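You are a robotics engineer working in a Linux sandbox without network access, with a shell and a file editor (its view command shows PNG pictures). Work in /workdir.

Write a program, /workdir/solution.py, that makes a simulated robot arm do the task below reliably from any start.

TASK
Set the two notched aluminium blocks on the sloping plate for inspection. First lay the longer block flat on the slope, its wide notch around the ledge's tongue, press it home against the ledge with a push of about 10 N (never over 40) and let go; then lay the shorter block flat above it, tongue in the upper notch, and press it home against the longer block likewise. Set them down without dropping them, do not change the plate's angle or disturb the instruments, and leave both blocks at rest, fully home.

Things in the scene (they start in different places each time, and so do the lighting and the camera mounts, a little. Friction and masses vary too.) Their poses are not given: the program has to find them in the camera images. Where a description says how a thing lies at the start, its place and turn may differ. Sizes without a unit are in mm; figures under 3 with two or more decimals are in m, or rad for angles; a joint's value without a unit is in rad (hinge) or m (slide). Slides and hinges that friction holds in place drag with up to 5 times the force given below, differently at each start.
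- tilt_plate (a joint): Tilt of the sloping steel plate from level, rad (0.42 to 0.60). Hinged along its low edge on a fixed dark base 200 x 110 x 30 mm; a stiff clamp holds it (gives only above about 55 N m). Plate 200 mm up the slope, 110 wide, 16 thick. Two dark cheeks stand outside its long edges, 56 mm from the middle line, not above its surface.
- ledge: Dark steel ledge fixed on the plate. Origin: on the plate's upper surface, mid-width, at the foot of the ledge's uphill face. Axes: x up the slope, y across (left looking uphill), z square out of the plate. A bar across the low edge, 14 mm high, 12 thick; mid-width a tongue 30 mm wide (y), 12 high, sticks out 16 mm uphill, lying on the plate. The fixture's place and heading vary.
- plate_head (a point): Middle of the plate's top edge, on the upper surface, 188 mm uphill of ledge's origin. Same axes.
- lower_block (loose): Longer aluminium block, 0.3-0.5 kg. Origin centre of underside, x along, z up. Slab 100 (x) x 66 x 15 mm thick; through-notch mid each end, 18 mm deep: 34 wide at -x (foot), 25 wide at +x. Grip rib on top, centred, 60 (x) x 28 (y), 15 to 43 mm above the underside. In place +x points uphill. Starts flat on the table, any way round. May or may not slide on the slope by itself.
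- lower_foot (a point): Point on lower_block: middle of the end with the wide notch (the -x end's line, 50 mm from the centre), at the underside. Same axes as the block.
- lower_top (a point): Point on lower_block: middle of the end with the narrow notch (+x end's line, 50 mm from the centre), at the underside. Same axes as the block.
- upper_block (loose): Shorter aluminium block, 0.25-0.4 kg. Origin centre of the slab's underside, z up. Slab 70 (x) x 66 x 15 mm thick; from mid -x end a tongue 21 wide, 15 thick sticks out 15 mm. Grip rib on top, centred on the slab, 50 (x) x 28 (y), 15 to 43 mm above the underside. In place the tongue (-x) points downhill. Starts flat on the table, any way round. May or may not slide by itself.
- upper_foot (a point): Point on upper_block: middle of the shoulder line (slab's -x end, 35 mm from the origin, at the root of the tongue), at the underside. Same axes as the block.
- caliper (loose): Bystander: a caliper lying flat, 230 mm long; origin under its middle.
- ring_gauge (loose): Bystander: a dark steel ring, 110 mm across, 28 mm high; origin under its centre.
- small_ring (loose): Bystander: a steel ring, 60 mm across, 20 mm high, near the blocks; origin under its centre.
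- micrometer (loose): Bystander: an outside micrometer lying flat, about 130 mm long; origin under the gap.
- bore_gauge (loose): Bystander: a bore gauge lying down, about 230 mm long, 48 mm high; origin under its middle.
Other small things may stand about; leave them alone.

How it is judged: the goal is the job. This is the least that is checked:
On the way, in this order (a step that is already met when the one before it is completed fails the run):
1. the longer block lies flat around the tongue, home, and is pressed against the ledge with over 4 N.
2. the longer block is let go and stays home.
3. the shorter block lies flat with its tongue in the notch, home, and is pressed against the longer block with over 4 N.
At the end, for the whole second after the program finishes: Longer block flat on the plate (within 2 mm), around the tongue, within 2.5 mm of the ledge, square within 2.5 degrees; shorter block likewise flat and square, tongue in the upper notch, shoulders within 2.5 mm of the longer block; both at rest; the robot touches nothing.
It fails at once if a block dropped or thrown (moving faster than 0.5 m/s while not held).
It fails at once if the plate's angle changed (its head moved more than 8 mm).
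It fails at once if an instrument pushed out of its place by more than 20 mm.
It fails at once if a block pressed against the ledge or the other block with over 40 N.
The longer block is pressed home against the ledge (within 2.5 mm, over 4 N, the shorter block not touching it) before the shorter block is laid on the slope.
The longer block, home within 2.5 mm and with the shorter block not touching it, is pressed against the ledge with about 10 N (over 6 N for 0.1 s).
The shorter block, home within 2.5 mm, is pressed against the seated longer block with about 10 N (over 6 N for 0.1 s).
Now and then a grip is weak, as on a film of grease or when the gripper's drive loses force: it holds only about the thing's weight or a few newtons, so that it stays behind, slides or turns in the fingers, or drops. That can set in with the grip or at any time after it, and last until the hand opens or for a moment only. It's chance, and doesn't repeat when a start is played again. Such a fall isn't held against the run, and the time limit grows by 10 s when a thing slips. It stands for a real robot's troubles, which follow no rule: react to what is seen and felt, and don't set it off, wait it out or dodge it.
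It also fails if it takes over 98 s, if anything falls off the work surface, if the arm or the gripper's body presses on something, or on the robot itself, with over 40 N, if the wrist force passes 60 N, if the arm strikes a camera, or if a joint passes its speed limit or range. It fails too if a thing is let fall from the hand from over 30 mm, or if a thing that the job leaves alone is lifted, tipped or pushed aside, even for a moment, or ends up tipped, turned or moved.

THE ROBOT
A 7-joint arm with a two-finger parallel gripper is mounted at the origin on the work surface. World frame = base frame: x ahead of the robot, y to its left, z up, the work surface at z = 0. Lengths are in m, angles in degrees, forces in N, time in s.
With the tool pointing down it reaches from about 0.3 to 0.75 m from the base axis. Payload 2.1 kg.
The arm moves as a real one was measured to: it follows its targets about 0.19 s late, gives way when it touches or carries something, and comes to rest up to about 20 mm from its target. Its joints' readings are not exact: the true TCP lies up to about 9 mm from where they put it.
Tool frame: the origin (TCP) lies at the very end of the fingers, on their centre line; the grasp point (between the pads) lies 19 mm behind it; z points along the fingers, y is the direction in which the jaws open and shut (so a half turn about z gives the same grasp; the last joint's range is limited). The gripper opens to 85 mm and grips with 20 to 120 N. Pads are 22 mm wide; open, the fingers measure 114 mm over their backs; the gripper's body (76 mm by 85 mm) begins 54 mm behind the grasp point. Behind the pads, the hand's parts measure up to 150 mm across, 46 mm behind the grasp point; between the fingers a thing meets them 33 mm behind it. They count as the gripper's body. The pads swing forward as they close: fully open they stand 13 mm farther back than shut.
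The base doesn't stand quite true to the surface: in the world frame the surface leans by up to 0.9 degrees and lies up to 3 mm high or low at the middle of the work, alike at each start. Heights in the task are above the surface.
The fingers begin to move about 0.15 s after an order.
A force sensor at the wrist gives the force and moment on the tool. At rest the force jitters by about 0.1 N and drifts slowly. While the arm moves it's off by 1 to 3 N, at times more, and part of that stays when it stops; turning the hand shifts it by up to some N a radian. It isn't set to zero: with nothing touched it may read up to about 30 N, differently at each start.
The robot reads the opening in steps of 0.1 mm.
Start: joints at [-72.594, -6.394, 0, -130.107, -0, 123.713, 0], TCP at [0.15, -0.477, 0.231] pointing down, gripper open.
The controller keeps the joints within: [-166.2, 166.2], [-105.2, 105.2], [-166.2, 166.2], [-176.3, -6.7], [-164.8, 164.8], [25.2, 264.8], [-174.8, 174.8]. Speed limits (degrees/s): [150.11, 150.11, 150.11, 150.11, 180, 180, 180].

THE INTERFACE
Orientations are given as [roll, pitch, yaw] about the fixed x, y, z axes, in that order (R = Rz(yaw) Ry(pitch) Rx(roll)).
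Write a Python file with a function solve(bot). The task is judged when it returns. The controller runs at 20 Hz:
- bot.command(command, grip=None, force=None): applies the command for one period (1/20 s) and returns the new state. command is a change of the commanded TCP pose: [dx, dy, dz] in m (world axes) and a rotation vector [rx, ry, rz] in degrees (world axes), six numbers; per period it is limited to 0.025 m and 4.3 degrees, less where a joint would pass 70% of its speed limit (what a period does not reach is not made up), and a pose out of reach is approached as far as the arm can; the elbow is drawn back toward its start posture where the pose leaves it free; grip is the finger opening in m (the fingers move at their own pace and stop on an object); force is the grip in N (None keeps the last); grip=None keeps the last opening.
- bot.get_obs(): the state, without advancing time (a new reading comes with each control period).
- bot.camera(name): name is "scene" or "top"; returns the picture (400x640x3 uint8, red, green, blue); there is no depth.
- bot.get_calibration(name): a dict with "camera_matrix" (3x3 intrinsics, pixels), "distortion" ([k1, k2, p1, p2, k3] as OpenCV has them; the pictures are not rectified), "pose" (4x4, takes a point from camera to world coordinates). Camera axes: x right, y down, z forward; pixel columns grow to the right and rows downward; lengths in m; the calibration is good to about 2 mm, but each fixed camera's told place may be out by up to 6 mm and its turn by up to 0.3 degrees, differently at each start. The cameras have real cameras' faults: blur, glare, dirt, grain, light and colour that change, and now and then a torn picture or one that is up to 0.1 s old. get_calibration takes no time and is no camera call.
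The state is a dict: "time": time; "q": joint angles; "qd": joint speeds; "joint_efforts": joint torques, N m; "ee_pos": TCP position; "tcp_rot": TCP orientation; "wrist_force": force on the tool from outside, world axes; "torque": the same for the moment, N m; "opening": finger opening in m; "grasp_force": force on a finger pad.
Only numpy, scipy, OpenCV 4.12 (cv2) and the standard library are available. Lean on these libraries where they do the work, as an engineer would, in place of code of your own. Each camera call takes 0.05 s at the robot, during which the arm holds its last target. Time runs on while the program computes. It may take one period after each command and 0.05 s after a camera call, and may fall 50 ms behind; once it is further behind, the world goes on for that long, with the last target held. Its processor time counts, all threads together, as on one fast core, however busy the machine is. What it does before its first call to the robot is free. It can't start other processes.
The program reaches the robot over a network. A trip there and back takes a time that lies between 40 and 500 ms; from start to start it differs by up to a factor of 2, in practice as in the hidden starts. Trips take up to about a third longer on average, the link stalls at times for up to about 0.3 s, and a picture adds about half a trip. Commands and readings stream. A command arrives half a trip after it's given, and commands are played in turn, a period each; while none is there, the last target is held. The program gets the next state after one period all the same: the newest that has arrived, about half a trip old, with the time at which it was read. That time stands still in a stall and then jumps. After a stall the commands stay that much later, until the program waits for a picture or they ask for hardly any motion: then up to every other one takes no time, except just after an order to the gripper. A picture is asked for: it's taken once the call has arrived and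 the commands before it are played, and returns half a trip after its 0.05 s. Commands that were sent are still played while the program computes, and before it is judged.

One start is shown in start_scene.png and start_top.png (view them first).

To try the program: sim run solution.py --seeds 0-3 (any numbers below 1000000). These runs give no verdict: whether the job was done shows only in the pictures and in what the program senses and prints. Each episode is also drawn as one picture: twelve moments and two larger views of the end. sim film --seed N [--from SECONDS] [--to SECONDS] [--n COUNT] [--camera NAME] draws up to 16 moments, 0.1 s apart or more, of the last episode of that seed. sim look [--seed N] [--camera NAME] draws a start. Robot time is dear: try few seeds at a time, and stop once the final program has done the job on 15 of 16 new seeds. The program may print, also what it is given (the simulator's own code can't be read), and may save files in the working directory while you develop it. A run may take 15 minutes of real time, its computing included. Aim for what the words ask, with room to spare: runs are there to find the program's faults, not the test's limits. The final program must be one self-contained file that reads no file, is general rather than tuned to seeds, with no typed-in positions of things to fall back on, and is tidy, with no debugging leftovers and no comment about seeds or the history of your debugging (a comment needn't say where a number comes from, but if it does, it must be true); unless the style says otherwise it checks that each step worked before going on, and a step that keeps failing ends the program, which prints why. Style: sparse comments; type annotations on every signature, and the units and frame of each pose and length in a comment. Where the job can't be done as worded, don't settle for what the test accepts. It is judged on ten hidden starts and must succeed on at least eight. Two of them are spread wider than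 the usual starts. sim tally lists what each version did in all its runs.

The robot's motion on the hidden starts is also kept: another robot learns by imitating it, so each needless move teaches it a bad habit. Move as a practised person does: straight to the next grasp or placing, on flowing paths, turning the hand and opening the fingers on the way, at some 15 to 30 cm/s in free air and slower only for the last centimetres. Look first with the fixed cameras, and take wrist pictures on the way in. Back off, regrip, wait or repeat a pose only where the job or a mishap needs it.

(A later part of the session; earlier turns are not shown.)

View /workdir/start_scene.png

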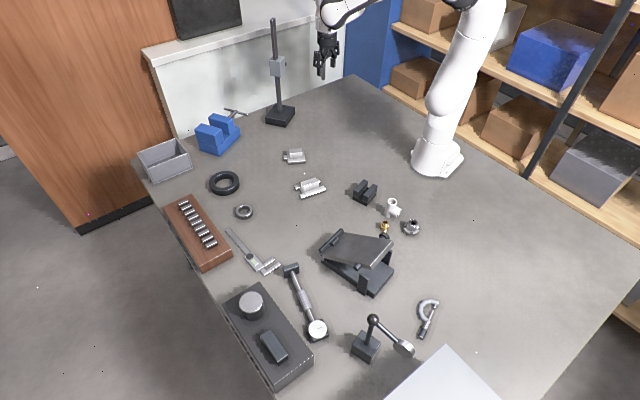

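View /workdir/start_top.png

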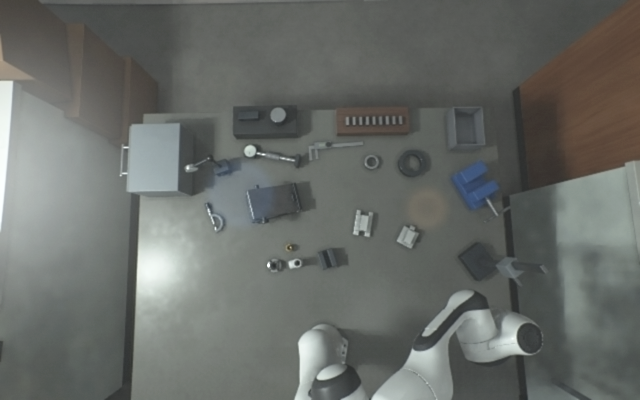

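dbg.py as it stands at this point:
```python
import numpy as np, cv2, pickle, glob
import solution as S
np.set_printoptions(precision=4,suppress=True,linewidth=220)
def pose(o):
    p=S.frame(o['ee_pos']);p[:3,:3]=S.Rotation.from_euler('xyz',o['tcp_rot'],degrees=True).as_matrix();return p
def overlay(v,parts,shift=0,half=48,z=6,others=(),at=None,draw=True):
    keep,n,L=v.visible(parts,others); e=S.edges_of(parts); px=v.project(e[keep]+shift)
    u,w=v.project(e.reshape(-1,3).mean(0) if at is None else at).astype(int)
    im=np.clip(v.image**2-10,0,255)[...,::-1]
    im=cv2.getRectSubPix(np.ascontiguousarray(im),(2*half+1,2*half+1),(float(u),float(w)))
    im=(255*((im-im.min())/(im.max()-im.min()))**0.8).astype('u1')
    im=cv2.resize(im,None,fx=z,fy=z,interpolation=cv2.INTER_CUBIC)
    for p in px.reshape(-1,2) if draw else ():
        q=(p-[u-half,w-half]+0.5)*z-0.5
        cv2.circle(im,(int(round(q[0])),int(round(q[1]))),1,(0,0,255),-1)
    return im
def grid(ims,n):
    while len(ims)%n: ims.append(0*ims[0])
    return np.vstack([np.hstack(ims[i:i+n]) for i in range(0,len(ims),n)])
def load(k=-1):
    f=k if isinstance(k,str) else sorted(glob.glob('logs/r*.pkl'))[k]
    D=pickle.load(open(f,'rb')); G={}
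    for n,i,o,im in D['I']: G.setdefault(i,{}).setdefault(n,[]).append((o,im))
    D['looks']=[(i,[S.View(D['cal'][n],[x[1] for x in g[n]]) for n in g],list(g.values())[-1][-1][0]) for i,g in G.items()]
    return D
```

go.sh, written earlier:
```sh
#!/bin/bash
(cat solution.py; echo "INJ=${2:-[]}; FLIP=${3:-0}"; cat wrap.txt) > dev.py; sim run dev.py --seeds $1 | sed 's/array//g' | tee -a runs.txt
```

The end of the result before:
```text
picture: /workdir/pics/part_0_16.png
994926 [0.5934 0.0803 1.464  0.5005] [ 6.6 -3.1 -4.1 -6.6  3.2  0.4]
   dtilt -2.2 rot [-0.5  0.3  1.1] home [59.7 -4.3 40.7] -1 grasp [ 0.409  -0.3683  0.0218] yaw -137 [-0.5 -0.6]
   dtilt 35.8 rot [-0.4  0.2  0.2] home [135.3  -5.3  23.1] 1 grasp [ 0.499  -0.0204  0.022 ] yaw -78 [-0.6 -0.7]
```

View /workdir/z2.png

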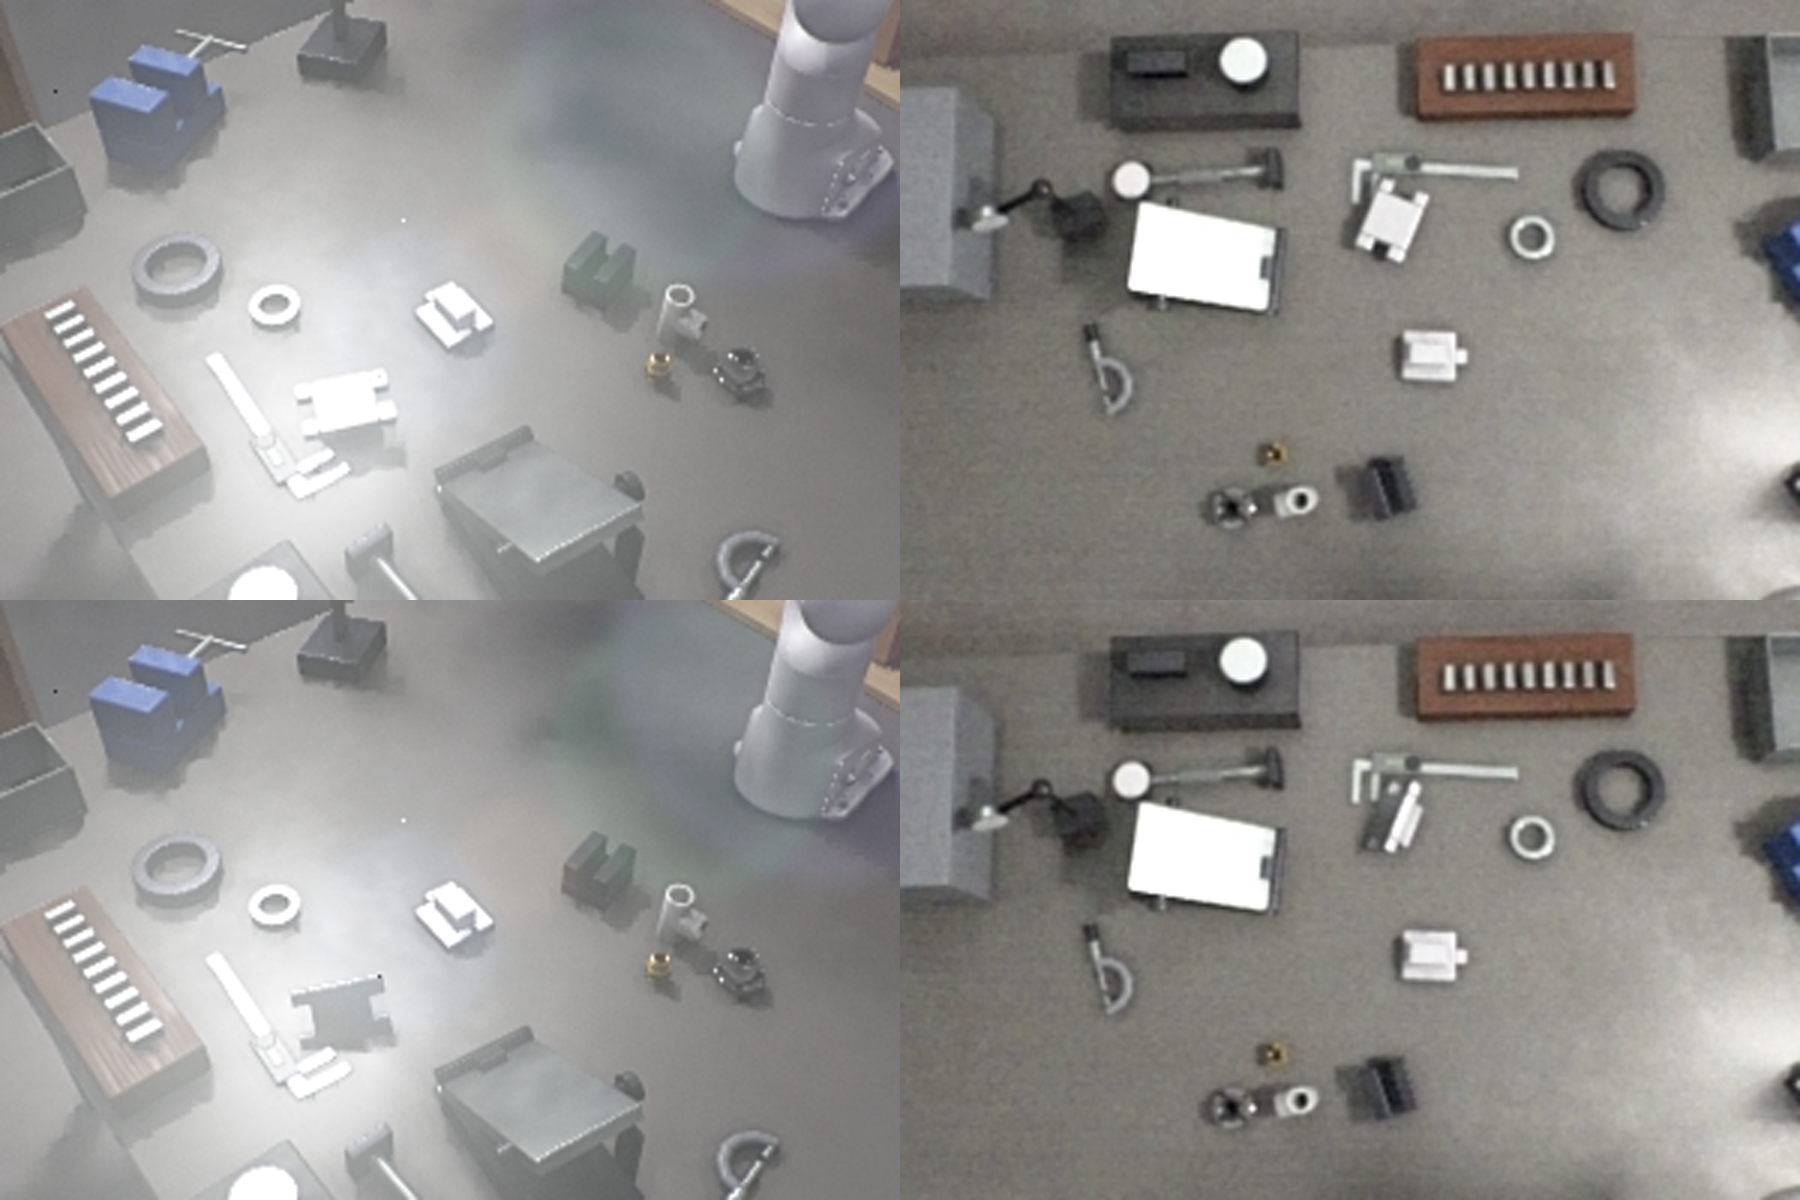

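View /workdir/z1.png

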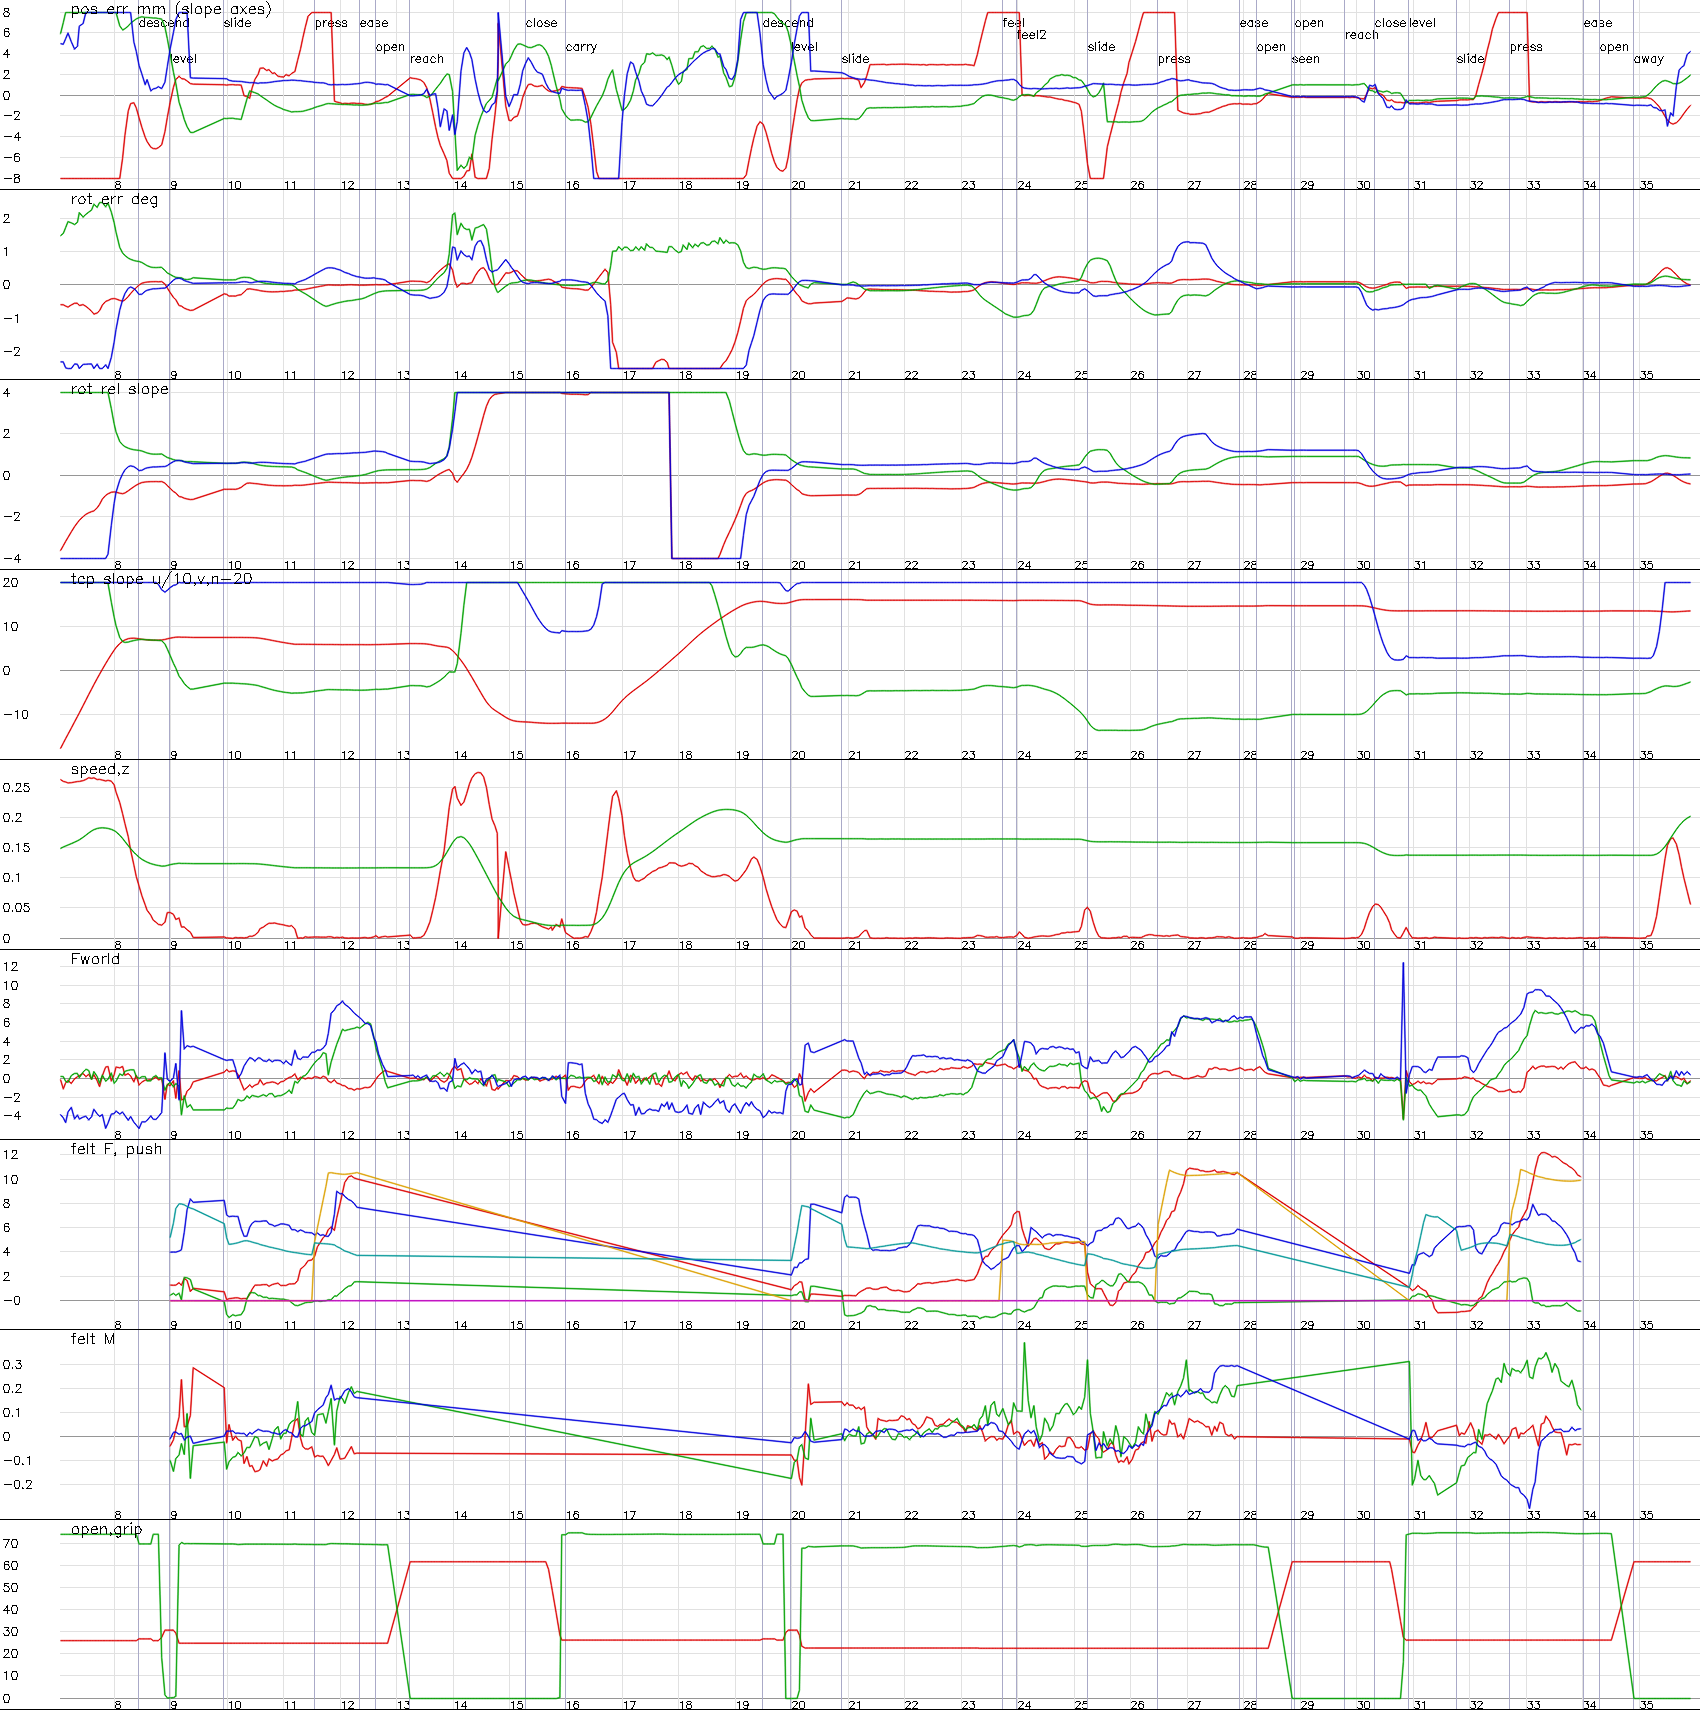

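```bash
cd /workdir; cat > s7.py <<'E'
from dbg import *
import sys
D=load(sys.argv[1]); fx=S.Fit(*D['N'][0][2][0]); parts=S.fixture_parts(fx.params); sl=parts[0][1]
at=S.apply(sl,np.array([.085,0,.0])); bl=[(B.solid,sl@S.frame((B.home,0,0))) for B in (S.LONGER,S.SHORTER)]
v0=D['looks'][0][1][0]; v1=D['looks'][-1][1][0]
cv2.imwrite('z1.png',grid([overlay(v0,parts,fx.shifts[0],half=44,z=7,at=at)]+[overlay(v1,parts+bl,fx.shifts[0],half=44,z=7,at=at,draw=d) for d in(0,1)],3))
E
python3 s7.py logs/r179921994926.pkl
```

View /workdir/z1.png

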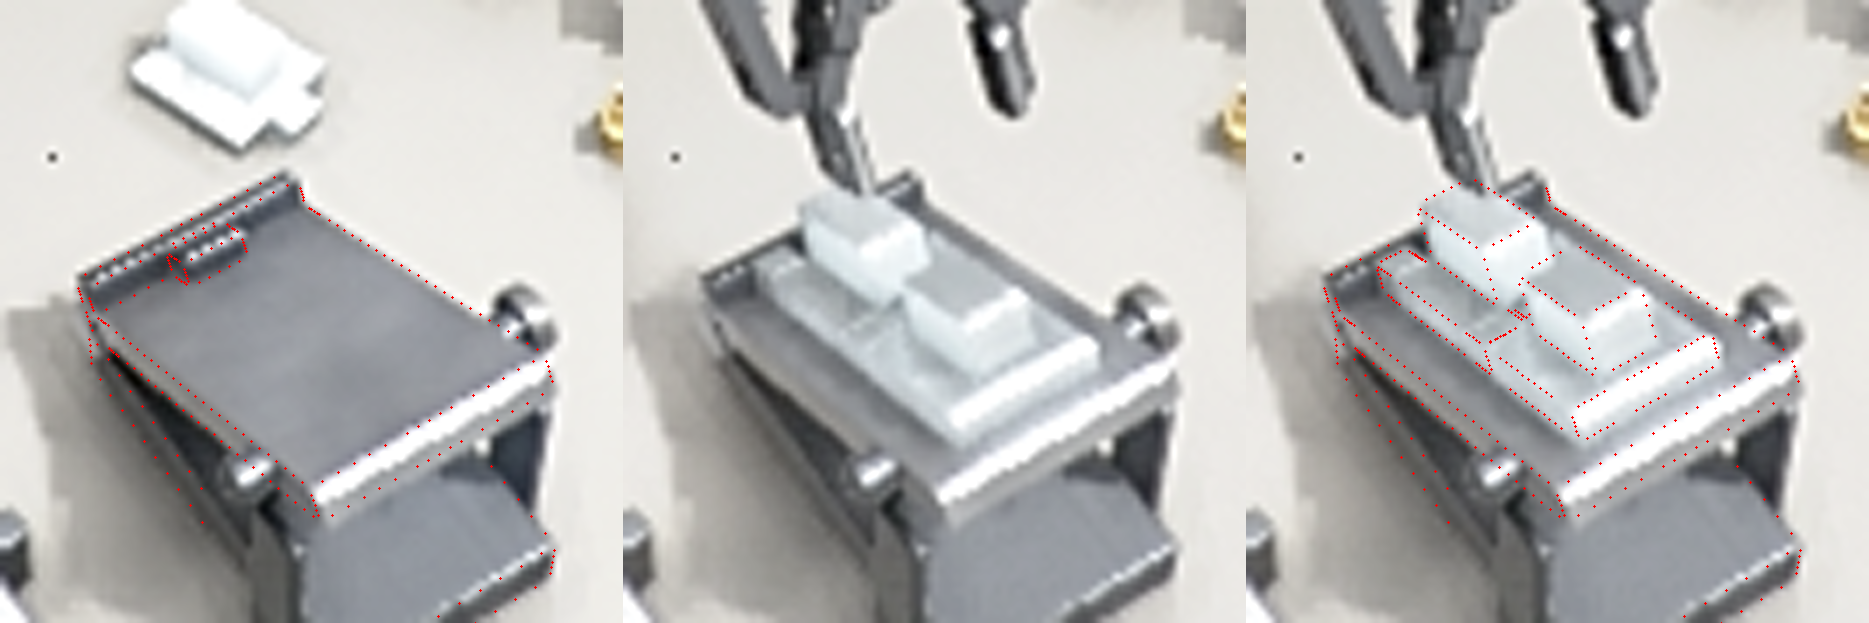

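```bash
cd /workdir && cat -n solution.py | sed -n 1,520p
```

```bash
cd /workdir && cat -n solution.py | sed -n 520,1000p
```

```bash
cd /workdir && cat go.sh wrap.txt; ls; sim tally
```

```text
     1	"""Set the two notched blocks on the sloping plate.
     2	
     3	Lengths are in m, angles in rad and forces in N unless a comment says otherwise.
     4	A pose is a 4x4 matrix that takes points from a thing's own frame to the world frame.
     5	The slope frame is the ledge's: x uphill, y across, z out of the plate.
     6	"""
     7	from __future__ import annotations
     8	
     9	import itertools
    10	from collections import deque
    11	from typing import Any, Callable, Iterable, Iterator, NamedTuple, Optional, Sequence
    12	
    13	import cv2
    14	import numpy as np
    15	from scipy.interpolate import BSpline
    16	from scipy.spatial.transform import Rotation
    17	
    18	cv2.setNumThreads(1)
    19	
    20	Array = np.ndarray
    21	DT = 0.05  # s
    22	
    23	
    24	class GiveUp(Exception):
    25	    """The job cannot go on."""
    26	
    27	
    28	class Mishap(Exception):
    29	    """A step did not work, but can be tried again."""
    30	
    31	
    32	class Misfit(Mishap):
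    33	    """Tongue and notch do not go together."""
    34	
    35	
    36	# ---------------------------------------------------------------- geometry
    37	
    38	def frame(pos: Sequence[float] = (0, 0, 0), yaw: float = 0.0, tilt: float = 0.0) -> Array:
    39	    """Pose at pos (m, parent frame), turned by yaw about z, its x axis raised by tilt."""
    40	    c, s, ct, st = np.cos(yaw), np.sin(yaw), np.cos(tilt), np.sin(tilt)
    41	    return np.array([[c * ct, -s, -c * st, pos[0]], [s * ct, c, -s * st, pos[1]],
    42	                     [st, 0, ct, pos[2]], [0, 0, 0, 1.0]])
    43	
    44	
    45	def apply(pose: Array, points: Array) -> Array:
    46	    return points @ pose[:3, :3].T + pose[:3, 3]
    47	
    48	
    49	def twist(start: Array, end: Array) -> Array:
    50	    """Shift (m) and rotation vector (rad) from one pose to another, world axes."""
    51	    turn = Rotation.from_matrix(end[:3, :3] @ start[:3, :3].T).as_rotvec()
    52	    return np.concatenate([end[:3, 3] - start[:3, 3], turn])
    53	
    54	
    55	def moved(pose: Array, shift: Array, turn: Sequence[float] = (0, 0, 0)) -> Array:
    56	    """The pose shifted (m) and turned about its own origin (rotation vector), world axes."""
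    57	    out = pose.copy()
    58	    out[:3, 3] += shift
    59	    out[:3, :3] = Rotation.from_rotvec(turn).as_matrix() @ pose[:3, :3]
    60	    return out
    61	
    62	
    63	def limited(vector: Array, length: float) -> Array:
    64	    return vector * min(1.0, length / (np.linalg.norm(vector) + 1e-12))
    65	
    66	
    67	def wrapped(angle: Any) -> Any:
    68	    return (angle + np.pi) % (2 * np.pi) - np.pi
    69	
    70	
    71	class Solid:
    72	    """A union of boxes, each (x0, x1, y0, y1, z0, z1) in mm in the solid's frame."""
    73	
    74	    def __init__(self, boxes: Sequence[Sequence[float]], piece: Optional[float] = None, glint: float = 0.0) -> None:
    75	        """piece (m): the length of edge matched as one; None for a solid that only hides others.
    76	
    77	        glint: how much a bright line counts as one of its edges, beside a step in brightness.
    78	        """
    79	        self.glint = glint
    80	        bounds = np.array(boxes, float).reshape(-1, 3, 2) / 1000
    81	        self.lo, self.hi = bounds[..., 0], bounds[..., 1]
    82	        self.corners = np.array([c for box in bounds for c in itertools.product(*box)])
    83	        self.edges = self._edges(bounds, piece) if piece else np.zeros((0, 5, 3))
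    84	
    85	    def _edges(self, bounds: Array, piece: float) -> Array:
    86	        """Five points (m, own frame) on each piece of each true edge of the union."""
    87	        found = []
    88	        for box, axis in itertools.product(bounds, range(3)):
    89	            across = [(axis + 1) % 3, (axis + 2) % 3]
    90	            cuts = np.unique(np.clip(bounds[:, axis], *box[axis]))
    91	            for corner, (a, b) in itertools.product(itertools.product(*box[across]), zip(cuts, cuts[1:])):
    92	                probes = np.full((4, 3), (a + b) / 2)
    93	                probes[:, across] = corner + 1e-4 * np.array([(1, 1), (1, -1), (-1, 1), (-1, -1)])
    94	                if b - a < 0.009 or np.sum(self.distance(probes) == 0) % 2 == 0:
    95	                    continue
    96	                ends = np.linspace(a + 0.002, b - 0.002, int(np.ceil((b - a) / piece)) + 1)
    97	                for start, end in zip(ends, ends[1:]):
    98	                    points = np.empty((5, 3))
    99	                    points[:, axis] = np.linspace(start, end, 11)[1::2]
   100	                    points[:, across] = corner
   101	                    found.append(points)
   102	        return np.unique(np.round(found, 6), axis=0)
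   103	
   104	    def distance(self, points: Array) -> Array:
   105	        """Distance (m) of points (own frame) from the solid."""
   106	        outside = np.maximum(np.maximum(self.lo - points[:, None], points[:, None] - self.hi), 0)
   107	        return np.linalg.norm(outside, axis=2).min(1)
   108	
   109	    def cast(self, pose: Array, eye: Array, rays: Array, inset: float = 0.0) -> tuple[Array, Array]:
   110	        """Where rays (world) from the eye (m, world) enter the solid, in ray lengths, and through which axis."""
   111	        origin, rays = (eye - pose[:3, 3]) @ pose[:3, :3], (rays @ pose[:3, :3] + 1e-12)[:, None]
   112	        a, b = (self.lo + inset - origin) / rays, (self.hi - inset - origin) / rays
   113	        entries = np.minimum(a, b)
   114	        depths = entries.max(2)
   115	        depths[depths > np.maximum(a, b).min(2)] = np.inf
   116	        return depths.min(1), entries[np.arange(len(rays)), depths.argmin(1)].argmax(1)
   117	
   118	
   119	Parts = Sequence[tuple[Solid, Array]]  # solids with their world poses
   120	Model = Callable[[Array], Parts]
   121	
   122	
   123	class Block(NamedTuple):
   124	    name: str
   125	    solid: Solid
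   126	    home: float  # m, slope x of the block's origin when it is home
   127	    half_length: float  # m, of the slab
   128	    snag: int  # side (slope y) of the notch from a corner that has caught on the left
   129	    weight: float  # N, typical
   130	
   131	
   132	LONGER = Block("longer block", Solid([
   133	    (-32, 32, -33, 33, 0, 15), (-50, -32, 17, 33, 0, 15), (-50, -32, -33, -17, 0, 15),
   134	    (32, 50, 12.5, 33, 0, 15), (32, 50, -33, -12.5, 0, 15), (-30, 30, -14, 14, 15, 43)], 0.03),
   135	    0.050, 0.050, 1, 3.9)
   136	SHORTER = Block("shorter block", Solid([
   137	    (-35, 35, -33, 33, 0, 15), (-50, -35, -10.5, 10.5, 0, 15), (-25, 25, -14, 14, 15, 43)], 0.03),
   138	    0.135, 0.035, -1, 3.2)
   139	PLATE = Solid([(-12, 188, -55, 55, -16, 0), (-12, 0, -55, 55, 0, 14), (0, 16, -15, 15, 0, 12)], 0.04, 0.8)
   140	BASE = Solid([(-1, 196, -55, 55, 0, 29)], 0.055)
   141	CHEEKS = Solid([(142, 170, 56, 64, 0, 85), (142, 170, -64, -56, 0, 85)])
   142	HAND = Solid([(-12, 12, 14, 29, -40, 0), (-12, 12, -29, -14, -40, 0), (-20, 20, -62, 62, -100, -40),
   143	              (-42, 42, -45, 45, -175, -73), (-55, 55, -55, 55, -340, -175)])  # tool frame
   144	HINGE_HEIGHT = 0.040  # m above the table
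   145	LEDGE_FROM_HINGE = (0.012, 0.0, 0.008)  # m, slope axes
   146	
   147	
   148	def on_table(p: Array) -> Array:
   149	    """World pose of a thing standing at p = (x, y, yaw), world frame."""
   150	    return frame((p[0], p[1], 0), p[2])
   151	
   152	
   153	def fixture_parts(p: Array) -> Parts:
   154	    """p = (x, y of the hinge's middle, heading of uphill, tilt), world frame."""
   155	    base = on_table(p)
   156	    slope = base @ frame((0, 0, HINGE_HEIGHT), 0, p[3]) @ frame(LEDGE_FROM_HINGE)
   157	    return [(PLATE, slope), (BASE, base), (CHEEKS, base)]
   158	
   159	
   160	def edges_of(parts: Parts) -> Array:
   161	    return np.concatenate([apply(pose, solid.edges) for solid, pose in parts])
   162	
   163	
   164	# ---------------------------------------------------------------- vision
   165	
   166	CELL, LAYER, TURNS = 0.004, 0.012, 8  # search grid (m), height step (m), edge directions
   167	GRID_ORIGIN, GRID_SHAPE, MARGIN = np.array([0.05, -0.80]), (245, 380), 56  # m, world; cells; cells
   168	ALL_ROUND = np.radians(np.arange(0, 360, 10))
   169	# How much brighter than the plate a block on it looks: the faces across, and the edges along, its x, y and z.
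   170	FACE_SHADES, EDGE_GLINTS = np.array([1.0, 0.7, 0.2]), np.array([0.4, 1.8, 0.0])
   171	
   172	
   173	class View:
   174	    """The edges in one camera's pictures."""
   175	
   176	    def __init__(self, calibration: dict, pictures: Sequence[Array]) -> None:
   177	        self.matrix, self.distortion = calibration["camera_matrix"], calibration["distortion"]
   178	        self.eye, self.inverse = calibration["pose"][:3, 3], np.linalg.inv(calibration["pose"])
   179	        self.image = np.sqrt(np.mean(pictures, 0, dtype=np.float32) + 10)
   180	        smooth = cv2.GaussianBlur(self.image, (0, 0), 0.6)
   181	        self.gradients = [cv2.Scharr(smooth, -1, 1, 0, scale=1 / 32), cv2.Scharr(smooth, -1, 0, 1, scale=1 / 32)]
   182	        gx, gy = (cv2.cvtColor(g, cv2.COLOR_RGB2GRAY) for g in self.gradients)
   183	        self.noise = 1.5 * float(np.median(np.abs(gx[100:300:2, 160:480:2])))
   184	        scale = 1 / (gx * gx + gy * gy + max(0.12, 2.5 * self.noise) ** 2)
   185	        # Doubled-angle edge direction, so that an edge counts whichever side is brighter.
   186	        self.field = cv2.GaussianBlur(cv2.merge([(gx * gx - gy * gy) * scale, 2 * gx * gy * scale]), (0, 0), 0.7)
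   187	        self.slopes = cv2.merge([gx * np.sqrt(scale), gy * np.sqrt(scale)])
   188	        self.layers: dict[int, list[Array]] = {}
   189	
   190	    def project(self, points: Array) -> Array:
   191	        """Pixels of points (m, world)."""
   192	        local = apply(self.inverse, points)
   193	        x, y = local[..., 0] / local[..., 2], local[..., 1] / local[..., 2]
   194	        k1, k2, p1, p2, k3 = self.distortion
   195	        r = x * x + y * y
   196	        radial = 1 + r * (k1 + r * (k2 + r * k3))
   197	        bent = np.stack([x * radial + 2 * p1 * x * y + p2 * (r + 2 * x * x),
   198	                         y * radial + 2 * p2 * x * y + p1 * (r + 2 * y * y)], -1)
   199	        return bent * np.diag(self.matrix)[:2] + self.matrix[:2, 2]
   200	
   201	    def shades(self, points: Array) -> Array:
   202	        """Brightness at points (m, world)."""
   203	        return cv2.remap(self.image, self.project(points).astype(np.float32)[None], None, cv2.INTER_CUBIC)[0].mean(1)
   204	
   205	    def visible(self, parts: Parts, others: Parts = ()) -> tuple[Array, Array, Array]:
   206	        """Which edge pieces of the parts show, their normals in the picture and their weights."""
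   207	        edges = edges_of(parts)
   208	        points = edges[:, ::2].reshape(-1, 3)
   209	        hidden = np.any([solid.cast(pose, self.eye, points - self.eye, 3e-4)[0] < 1
   210	                         for solid, pose in [*parts, *others]], 0)
   211	        along = self.project(edges[:, 4]) - self.project(edges[:, 0])
   212	        length = np.linalg.norm(along, axis=1)
   213	        shown = ~hidden.reshape(-1, 3).any(1) & (length > 1.6)
   214	        normals = along[shown, ::-1] * (-1, 1) / length[shown, None]
   215	        return shown, normals, np.minimum(length[shown] / 6.4, 1)
   216	
   217	    def contrast(self, pixels: Array, normals: Array, offsets: Array, glint: float) -> Array:
   218	        """Strength of a step or a glint on each edge piece, at each offset (pixels) along its normal."""
   219	        where = pixels[:, None] + offsets[:, None, None] * normals[:, None, None]
   220	        where = where.astype(np.float32).reshape(len(pixels), -1, 2)
   221	        across = sum(cv2.remap(g, where, None, cv2.INTER_CUBIC).reshape(len(pixels), -1, 5, 3).mean(2)
   222	                     * normals[:, k, None, None] for k, g in enumerate(self.gradients))
   223	        return np.sqrt(np.mean(across ** 2 + glint * np.gradient(across, offsets, axis=1) ** 2, 2))
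   224	
   225	    def agreement(self, parts: Parts, shifts: Array, others: Parts = ()) -> Array:
   226	        """How well the parts' edges match the picture after each of the shifts (m, world)."""
   227	        shown, normals, weights = self.visible(parts, others)
   228	        if not shown.any():
   229	            return np.zeros(len(shifts))
   230	        points = edges_of(parts)[shown, 1::2]
   231	        centre = points.mean((0, 1))
   232	        where = self.project(points).reshape(1, -1, 2) + (self.project(centre + shifts) - self.project(centre))[:, None]
   233	        field = cv2.remap(self.field, where.astype(np.float32), None, cv2.INTER_LINEAR)
   234	        doubled = np.c_[normals[:, 0] ** 2 - normals[:, 1] ** 2, 2 * normals[:, 0] * normals[:, 1]]
   235	        return np.einsum("snk,nk->s", field, np.repeat(doubled * weights[:, None], 2, 0)) / (2 * weights.sum())
   236	
   237	    def layer(self, level: int) -> list[Array]:
   238	        """Edge strength per direction on the search grid at the height level * LAYER."""
   239	        if level not in self.layers:
   240	            cells = np.moveaxis(np.indices(np.array(GRID_SHAPE) // 5), 0, -1) * 5 + 2
   241	            points = np.dstack([GRID_ORIGIN + CELL * cells, np.full(cells.shape[:2], level * LAYER)])
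   242	            where = cv2.resize(self.project(points).astype(np.float32), GRID_SHAPE[::-1])
   243	            cos, sin = cv2.split(cv2.remap(self.field, where, None, cv2.INTER_LINEAR))
   244	            self.layers[level] = [cv2.addWeighted(cos, np.cos(a), sin, np.sin(a), 0)
   245	                                  for a in np.arange(TURNS) * 2 * np.pi / TURNS]
   246	        return self.layers[level]
   247	
   248	    def votes(self, parts: Parts, centre: Array) -> Array:
   249	        """Match of the parts, given at centre (m, world x y), when moved to each grid cell."""
   250	        shown, normals, _ = self.visible(parts)
   251	        points = edges_of(parts)[shown, 2]
   252	        turns = np.rint(np.arctan2(normals[:, 1], normals[:, 0]) / np.pi * TURNS).astype(int) % TURNS
   253	        levels = np.rint(points[:, 2] / LAYER).astype(int)
   254	        points += (self.eye - points) * ((levels * LAYER - points[:, 2]) / (self.eye[2] - points[:, 2]))[:, None]
   255	        cells = MARGIN + np.rint((points[:, :2] - centre) / CELL).astype(int)
   256	        rows, cols = np.array(GRID_SHAPE) - 2 * MARGIN
   257	        total = np.zeros((rows, cols), np.float32)
   258	        for level, turn, (i, j) in zip(levels.tolist(), turns.tolist(), cells.tolist()):
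   259	            total += self.layer(level)[turn][i:i + rows, j:j + cols]
   260	        return cv2.dilate(total, np.ones((3, 3), np.uint8)) / len(points)
   261	
   262	
   263	class Fit(NamedTuple):
   264	    params: Array
< truncated lines 265-283 >
... shifts.ravel() * (shift_spread is None)])
   284	    stiffness = np.concatenate([spread, np.full(shifts.size, shift_spread or 1e-5)]) ** -2.0
   285	    for reach in (2.0, 1.5, 1.0, 1.0):  # pixels
   286	        offsets = np.arange(-reach - 1, reach + 1.01, 0.25)
   287	        parts = model(state[:n])
   288	        edges = edges_of(parts)
   289	        nudged = np.array([edges_of(model(state[:n] + d))[:, 2] for d in 1e-4 * np.eye(n)]
   290	                          + [edges[:, 2] + d for d in 1e-4 * np.eye(3)])
   291	        rows, gaps, trusts, scores = [np.zeros((0, len(state)))], [np.zeros(0)], [np.zeros(0)], []
   292	        for k, view in enumerate(views):
   293	            shown, normals, weights = view.visible(parts, others)
   294	            if shown.sum() < 4:
   295	                scores.append(0.0)
   296	                continue
   297	            columns = np.arange(3) + n + 3 * k
   298	            pixels = view.project(edges[shown] + state[columns])
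   299	            g = view.contrast(pixels, normals, offsets, parts[0][0].glint)
   300	            floor = max(0.15, 2 * view.noise)
   301	            before, here, after = g[:, :-2], g[:, 1:-1], g[:, 2:]
   302	            strength = ((here >= before) & (here > after)) * here ** 2 / (here ** 2 + floor ** 2)
   303	            best = (np.sqrt(strength) * np.exp(-0.5 * (offsets[1:-1] / reach) ** 2)).argmax(1)
   304	            a, b, c, trust = (x[np.arange(len(g)), best] for x in (before, here, after, strength))
   305	            gap = offsets[best + 1] + 0.25 * np.clip(0.5 * (a - c) / (a - 2 * b + c - 1e-9), -1, 1)
   306	            row = np.zeros((len(g), len(state)))
   307	            row[:, [*range(n), *columns]] = np.sum(
   308	                (view.project(nudged[:, shown] + state[columns]) - pixels[:, 2]) * normals, 2).T / 1e-4
   309	            rows.append(row)
   310	            gaps.append(gap)
   311	            trusts.append(trust * weights)
   312	            scores.append((trust * np.exp(-2 * gap ** 2)) @ weights / max(weights.sum(), 10))
   313	        rows, gaps, trusts = map(np.concatenate, (rows, gaps, trusts))
   314	        change = np.zeros(len(state))
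   315	        for _ in range(6):
   316	            w = trusts / (1 + ((gaps - rows @ change) / (0.4 * reach)) ** 2) / 0.4 ** 2
   317	            change = np.linalg.solve(rows.T @ (rows * w[:, None]) + np.diag(stiffness),
   318	                                     rows.T @ (w * gaps) + stiffness * (prior - state))
   319	        state = state + change
   320	    return Fit(state[:n], state[n:].reshape(-1, 3), np.array(scores))
   321	
   322	
   323	def settle(views: Sequence[View], model: Model, guess: Array, spread: Sequence[float]) -> Fit:
   324	    """Refine a guess, allowing for each camera's own error."""
   325	    grid = shift_grid(np.eye(3), 0.012)
   326	    shifts = np.array([grid[view.agreement(model(guess), grid).argmax()] for view in views])
   327	    return refine(views, model, guess, spread, shifts, 0.005)
   328	
   329	
   330	def best_of(fits: Iterable[Fit]) -> Fit:
   331	    return max(fits, key=lambda fit: fit.scores.sum())
   332	
   333	
   334	def search(views: Sequence[View], model: Model, shapes: Array, count: int) -> Iterator[Array]:
   335	    """The likeliest params (x, y, yaw, ...) of a model, world frame; shapes list the (yaw, ...) to try."""
   336	    centre = GRID_ORIGIN + CELL * np.array(GRID_SHAPE) / 2
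   337	    votes = np.array([sum(view.votes(model(np.r_[centre, shape]), centre) for view in views) for shape in shapes])
   338	    for _ in range(count):
   339	        k, i, j = np.unravel_index(votes.argmax(), votes.shape)
   340	        votes[np.abs(wrapped(shapes[:, 0] - shapes[k, 0])) < 0.4, max(i - 6, 0):i + 7, max(j - 6, 0):j + 7] = -1
   341	        yield np.r_[GRID_ORIGIN + CELL * (MARGIN + np.array([i, j])), shapes[k]]
   342	
   343	
   344	def find_fixture(views: Sequence[View]) -> Fit:
   345	    shapes = np.array(list(itertools.product(np.radians(np.arange(0, 360, 6)), (0.45, 0.51, 0.57))))
   346	    spread = (0.03, 0.03, 0.1, 0.08)
   347	    rough = best_of(settle(views, fixture_parts, guess, spread) for guess in search(views, fixture_parts, shapes, 6))
   348	    return best_of(settle(views, fixture_parts, rough.params + (0, 0, 0, tilt), spread)
   349	                   for tilt in (-0.05, -0.025, 0, 0.025, 0.05))
   350	
   351	
   352	def is_bright(view: View, pose: Array) -> bool:
   353	    """Whether a block at the pose (world) is no darker than the table around it."""
   354	    circle = np.array([(np.cos(a), np.sin(a), 0) for a in np.linspace(0, 6, 24)])
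   355	    rib, table = (np.median(view.shades(apply(pose, p))) for p in (0.01 * circle + (0, 0, 0.043), 0.07 * circle))
   356	    return bool(rib > 0.95 * table)
   357	
   358	
   359	def end_contrast(view: View, block: Block, pose: Array) -> float:
   360	    """Brightness where the block at the pose (world) has metal, less that where it would have it if reversed."""
   361	    xs, ys = np.array([0.039, 0.042, 0.045]), np.arange(-0.032, 0.0321, 0.001)
   362	    ends = np.array(list(itertools.product(np.r_[xs, -xs], ys, [0.0149])))
   363	    turned = ends * (-1, -1, 1)
   364	    telling = (block.solid.distance(ends) == 0) & (block.solid.distance(turned) > 0)
   365	    return float(np.mean(view.shades(apply(pose, ends[telling])) - view.shades(apply(pose, turned[telling]))))
   366	
   367	
   368	def find_on_table(views: Sequence[View], block: Block, allowed: Callable[[Array], bool]) -> Optional[Fit]:
   369	    """The block standing on the table at an allowed place (m, world x y); the last view is from above."""
   370	    def model(p: Array) -> Parts:
   371	        return [(block.solid, on_table(p))]
   372	
   373	    spread = (0.03, 0.03, 0.2)
   374	    guesses = [guess for guess in search(views, model, ALL_ROUND[:, None], 12)
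   375	               if allowed(guess[:2]) and is_bright(views[-1], on_table(guess))]
   376	    if not guesses:
   377	        return None
   378	    rough = best_of(settle(views, model, guess, spread) for guess in guesses[:4])
   379	    ahead, behind = (refine(views, model, rough.params + (0, 0, turn), spread, rough.shifts, 0.005)
   380	                     for turn in (0, np.pi))
   381	    contrast = end_contrast(views[-1], block, moved(on_table(rough.params), rough.shifts[-1]))
   382	    return ahead if contrast + 15 * (ahead.scores - behind.scores).sum() > 0 else behind
   383	
   384	
   385	def track(views: Sequence[View], shifts: Array, block: Block, surface: Array, near: Sequence[float],
   386	          reach: float, yaws: Sequence[float], others: Parts) -> Fit:
   387	    """The block's (x, y, yaw) on a surface (world pose), within reach of near (m, surface frame).
   388	
   389	    shifts (m, world) are the cameras' errors at that place.
   390	    """
   391	    def model(p: Array) -> Parts:
   392	        return [(block.solid, surface @ on_table(p))]
   393	
   394	    grid = shift_grid(surface, reach)
   395	    match = np.array([sum(view.agreement(model(np.r_[near, yaw]), grid + shift, others)
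   396	                          for view, shift in zip(views, shifts)) for yaw in yaws])
   397	    fits = []
   398	    for _ in range(6):
   399	        k, i = np.unravel_index(match.argmax(), match.shape)
   400	        match[k, np.linalg.norm(grid - grid[i], axis=1) < 0.005] = -1
   401	        guess = np.r_[near + grid[i] @ surface[:3, :2], yaws[k]]
   402	        fits.append(refine(views, model, guess, (0.01, 0.01, 0.1), shifts, None, others))
   403	    return best_of(fits)
   404	
   405	
   406	def shaded(view: View, solid: Solid, pose: Array, others: Parts) -> tuple[Array, Array]:
   407	    """Pixels of the solid's unhidden outlines at a pose (world), and the brightness gradient expected at each."""
   408	    corners = view.project(apply(pose, solid.corners))
   409	    first = np.floor(corners.min(0)) - 4
   410	    size = (np.ceil(corners.max(0)) + 5 - first).astype(int)
   411	    fine = first + (np.indices(3 * size[::-1])[::-1].reshape(2, -1).T - 1) / 3
   412	    flat = cv2.undistortPoints(fine[:, None], view.matrix, view.distortion)[:, 0]
   413	    rays = np.c_[flat, np.ones(len(flat))] @ view.inverse[:3, :3]
   414	    depth, axis = solid.cast(pose, view.eye, rays)
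   415	    hidden = np.any([other.cast(place, view.eye, rays)[0] < depth for other, place in others], 0)
   416	    hit = np.isfinite(depth)
   417	    inverse = np.linalg.inv(pose)
   418	    outward = np.diag(np.sign(apply(inverse, view.eye)))
   419	    points = apply(inverse, view.eye + rays[hit] * depth[hit, None]) - 2e-4 * outward[axis[hit]]
   420	    near = np.array([solid.distance(points + 0.003 * direction) > 0 for direction in outward])
   421	    shade = np.zeros(len(rays))
   422	    shade[hit] = FACE_SHADES[axis[hit]] + EDGE_GLINTS @ (near[[1, 2, 0]] & near[[2, 0, 1]])
   423	    shade, hidden = (cv2.resize(np.float32(x).reshape(3 * size[::-1]), tuple(size), interpolation=cv2.INTER_AREA)
   424	                     for x in (shade, hidden))
   425	    gradient = np.dstack(np.gradient(cv2.GaussianBlur(shade, (0, 0), 0.8))[::-1])
   426	    used = (cv2.dilate(hidden, np.ones((3, 3), np.uint8)) < 0.5) & (np.abs(gradient).sum(2) > 0.02)
   427	    return first + np.argwhere(used)[:, ::-1], gradient[used]
   428	
   429	
   430	def match_shading(view: View, empty: View, block: Block, pose: Array, reach: float, others: Parts) -> tuple[Array, float]:
   431	    """Shift (m, x y of the pose) of a block lying square on the slope from the pose (world), and how well it matches.
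   432	
   433	    empty is the same camera's view of the bare plate, whose own edges must not be taken for the block's.
   434	    """
   435	    pixels, gradient = shaded(view, block.solid, pose, others)
   436	    if len(pixels) < 60:
   437	        return np.zeros(2), 0.0
   438	    shifts = np.array(list(itertools.product(np.arange(-reach, reach, 0.001), np.arange(-0.013, 0.013, 0.0006))))
   439	    moves = view.project(pose[:3, 3] + shifts @ pose[:3, :2].T) - view.project(pose[:3, 3])
   440	    where = np.float32(pixels + moves[:, None])
   441	    now, before = (np.einsum("snk,nk->s", cv2.remap(v.slopes, where, None, cv2.INTER_CUBIC), gradient)
   442	                   / np.linalg.norm(gradient, axis=1).sum() for v in (view, empty))
   443	    new = now - 0.5 * np.maximum(before, 0)
   444	    rough = np.argmax(new - 0.1 * (shifts[:, 0] / reach) ** 2)
   445	    best = np.where(np.abs(shifts - shifts[rough]).max(1) < 0.005, now, -1).argmax()
   446	    return shifts[best], float(new[rough])
   447	
   448	
   449	# ---------------------------------------------------------------- arm
   450	
   451	LINKS = ((0, 0.333, 0), (0, 0, -1), (0, 0.316, 1), (0.0825, 0, 1),
   452	         (-0.0825, 0.384, -1), (0, 0, 1), (0.088, 0, 1))  # a (m), d (m), twist in quarter turns
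   453	FLANGE, TOOL = 0.107, 0.2804  # m along tool z, from the last joint (the sensor's origin) to flange and TCP
   454	START_JOINTS = np.radians([-72.594, -6.394, 0, -130.107, 0, 123.713, 0])
   455	JOINT_STIFFNESS = np.diag([40.0, 30, 50, 25, 35, 25, 10])  # N m/rad
   456	FLANGE_STIFFNESS = np.diag([400.0, 400, 400, 15, 15, 15])  # N/m, N m/rad
   457	JOINT_FRICTION = np.array([0.8, 1.05, 0.7, 0.8, 0.7, 0.7, 0.4])  # N m
   458	JOINT_BIAS = np.array([0.05, -1.8, 0.1, 0.6, 0.15, 0, 0.05])  # N m
   459	ELBOW_RETURN = 0.036 * np.array([0, 1, 1, 1, 1, 1, 0])  # per period
   460	HAND_MOMENT = 1.25  # N m, the hand's weight about the sensor when held level
   461	UP = np.array([0.0, 0.0, 1.0])
   462	
   463	
   464	def kinematics(q: Array) -> tuple[Array, Array, Array]:
   465	    """World pose of the TCP, and the Jacobians at the TCP and at the flange."""
   466	    pose, joints = np.eye(4), []
   467	    for (a, d, sa), angle in zip(LINKS, q):
   468	        ca, c, s = 1 - abs(sa), np.cos(angle), np.sin(angle)
   469	        pose = pose @ np.array([[c, -s, 0, a], [s * ca, c * ca, -sa, -d * sa],
   470	                                [s * sa, c * sa, ca, d * ca], [0, 0, 0, 1]])
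   471	        joints.append(pose)
   472	    origins, axes = np.array(joints)[:, :3, 3], np.array(joints)[:, :3, 2]
   473	    flange, tcp = pose @ frame((0, 0, FLANGE)), pose @ frame((0, 0, TOOL))
   474	    return tcp, *(np.vstack([np.cross(axes, p[:3, 3] - origins).T, axes.T]) for p in (tcp, flange))
   475	
   476	
   477	def elbow_drift(q: Array, jacobian: Array, inverse: Array) -> Array:
   478	    """Joint motion per period as the controller draws the elbow back toward its start posture."""
   479	    return (np.eye(7) - inverse @ jacobian) @ (ELBOW_RETURN * (START_JOINTS - q))
   480	
   481	
   482	class Arm:
   483	    """Makes the soft arm follow a goal pose by offsetting its target for friction and load."""
   484	
   485	    def __init__(self, bot: Any) -> None:
   486	        self.bot = bot
   487	        self.payload = 0.0  # N
   488	        self.time = -1.0  # s
   489	        self.wrenches: deque[Array] = deque(maxlen=16)  # force and moment at the sensor, world axes
   490	        self._read(bot.get_obs())
   491	        self.target = kinematics(START_JOINTS)[0]  # the controller's commanded TCP pose, world
   492	        self.goal = self.pose
   493	        self.goals = deque([self.goal] * 30, maxlen=30)
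   494	        self.lag = 7  # periods from a goal to the reading that shows it
   495	        self.trim = np.zeros(6)  # m and rad, world axes
   496	        self.unsettled = 0  # periods for which the readings still show an abandoned goal
   497	        self.drag = np.zeros(7)  # each joint's friction, -1 to 1
   498	
   499	    def _read(self, obs: dict) -> None:
   500	        self.obs, self.fresh, self.time = obs, obs["time"] > self.time, obs["time"]
   501	        self.pose = frame(obs["ee_pos"])  # measured TCP pose, world
   502	        self.pose[:3, :3] = Rotation.from_euler("xyz", obs["tcp_rot"], degrees=True).as_matrix()
   503	        if self.fresh:
   504	            sag = (HAND_MOMENT + self.payload * TOOL) * np.cross(UP, self.pose[:3, 2])
   505	            self.wrenches.append(np.concatenate([obs["wrist_force"], obs["torque"] - sag]))
   506	
   507	    def wrench(self, count: int) -> Array:
   508	        """Median of the last count readings."""
   509	        return np.median(list(self.wrenches)[-count:], 0)
   510	
   511	    def step(self, goal: Array, push: Array = np.zeros(3), yielding: Sequence[Array] = (),
   512	             grip: Optional[float] = None, force: Optional[float] = None) -> None:
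   513	        """One period toward the goal (TCP, world), exerting push (N, world).
   514	
   515	        Position errors along the yielding directions (world) are left uncorrected.
   516	        """
   517	        q = np.radians(self.obs["q"])
   518	        _, jacobian, flange = kinematics(q)
   519	        inverse = np.linalg.pinv(jacobian)
   520
```

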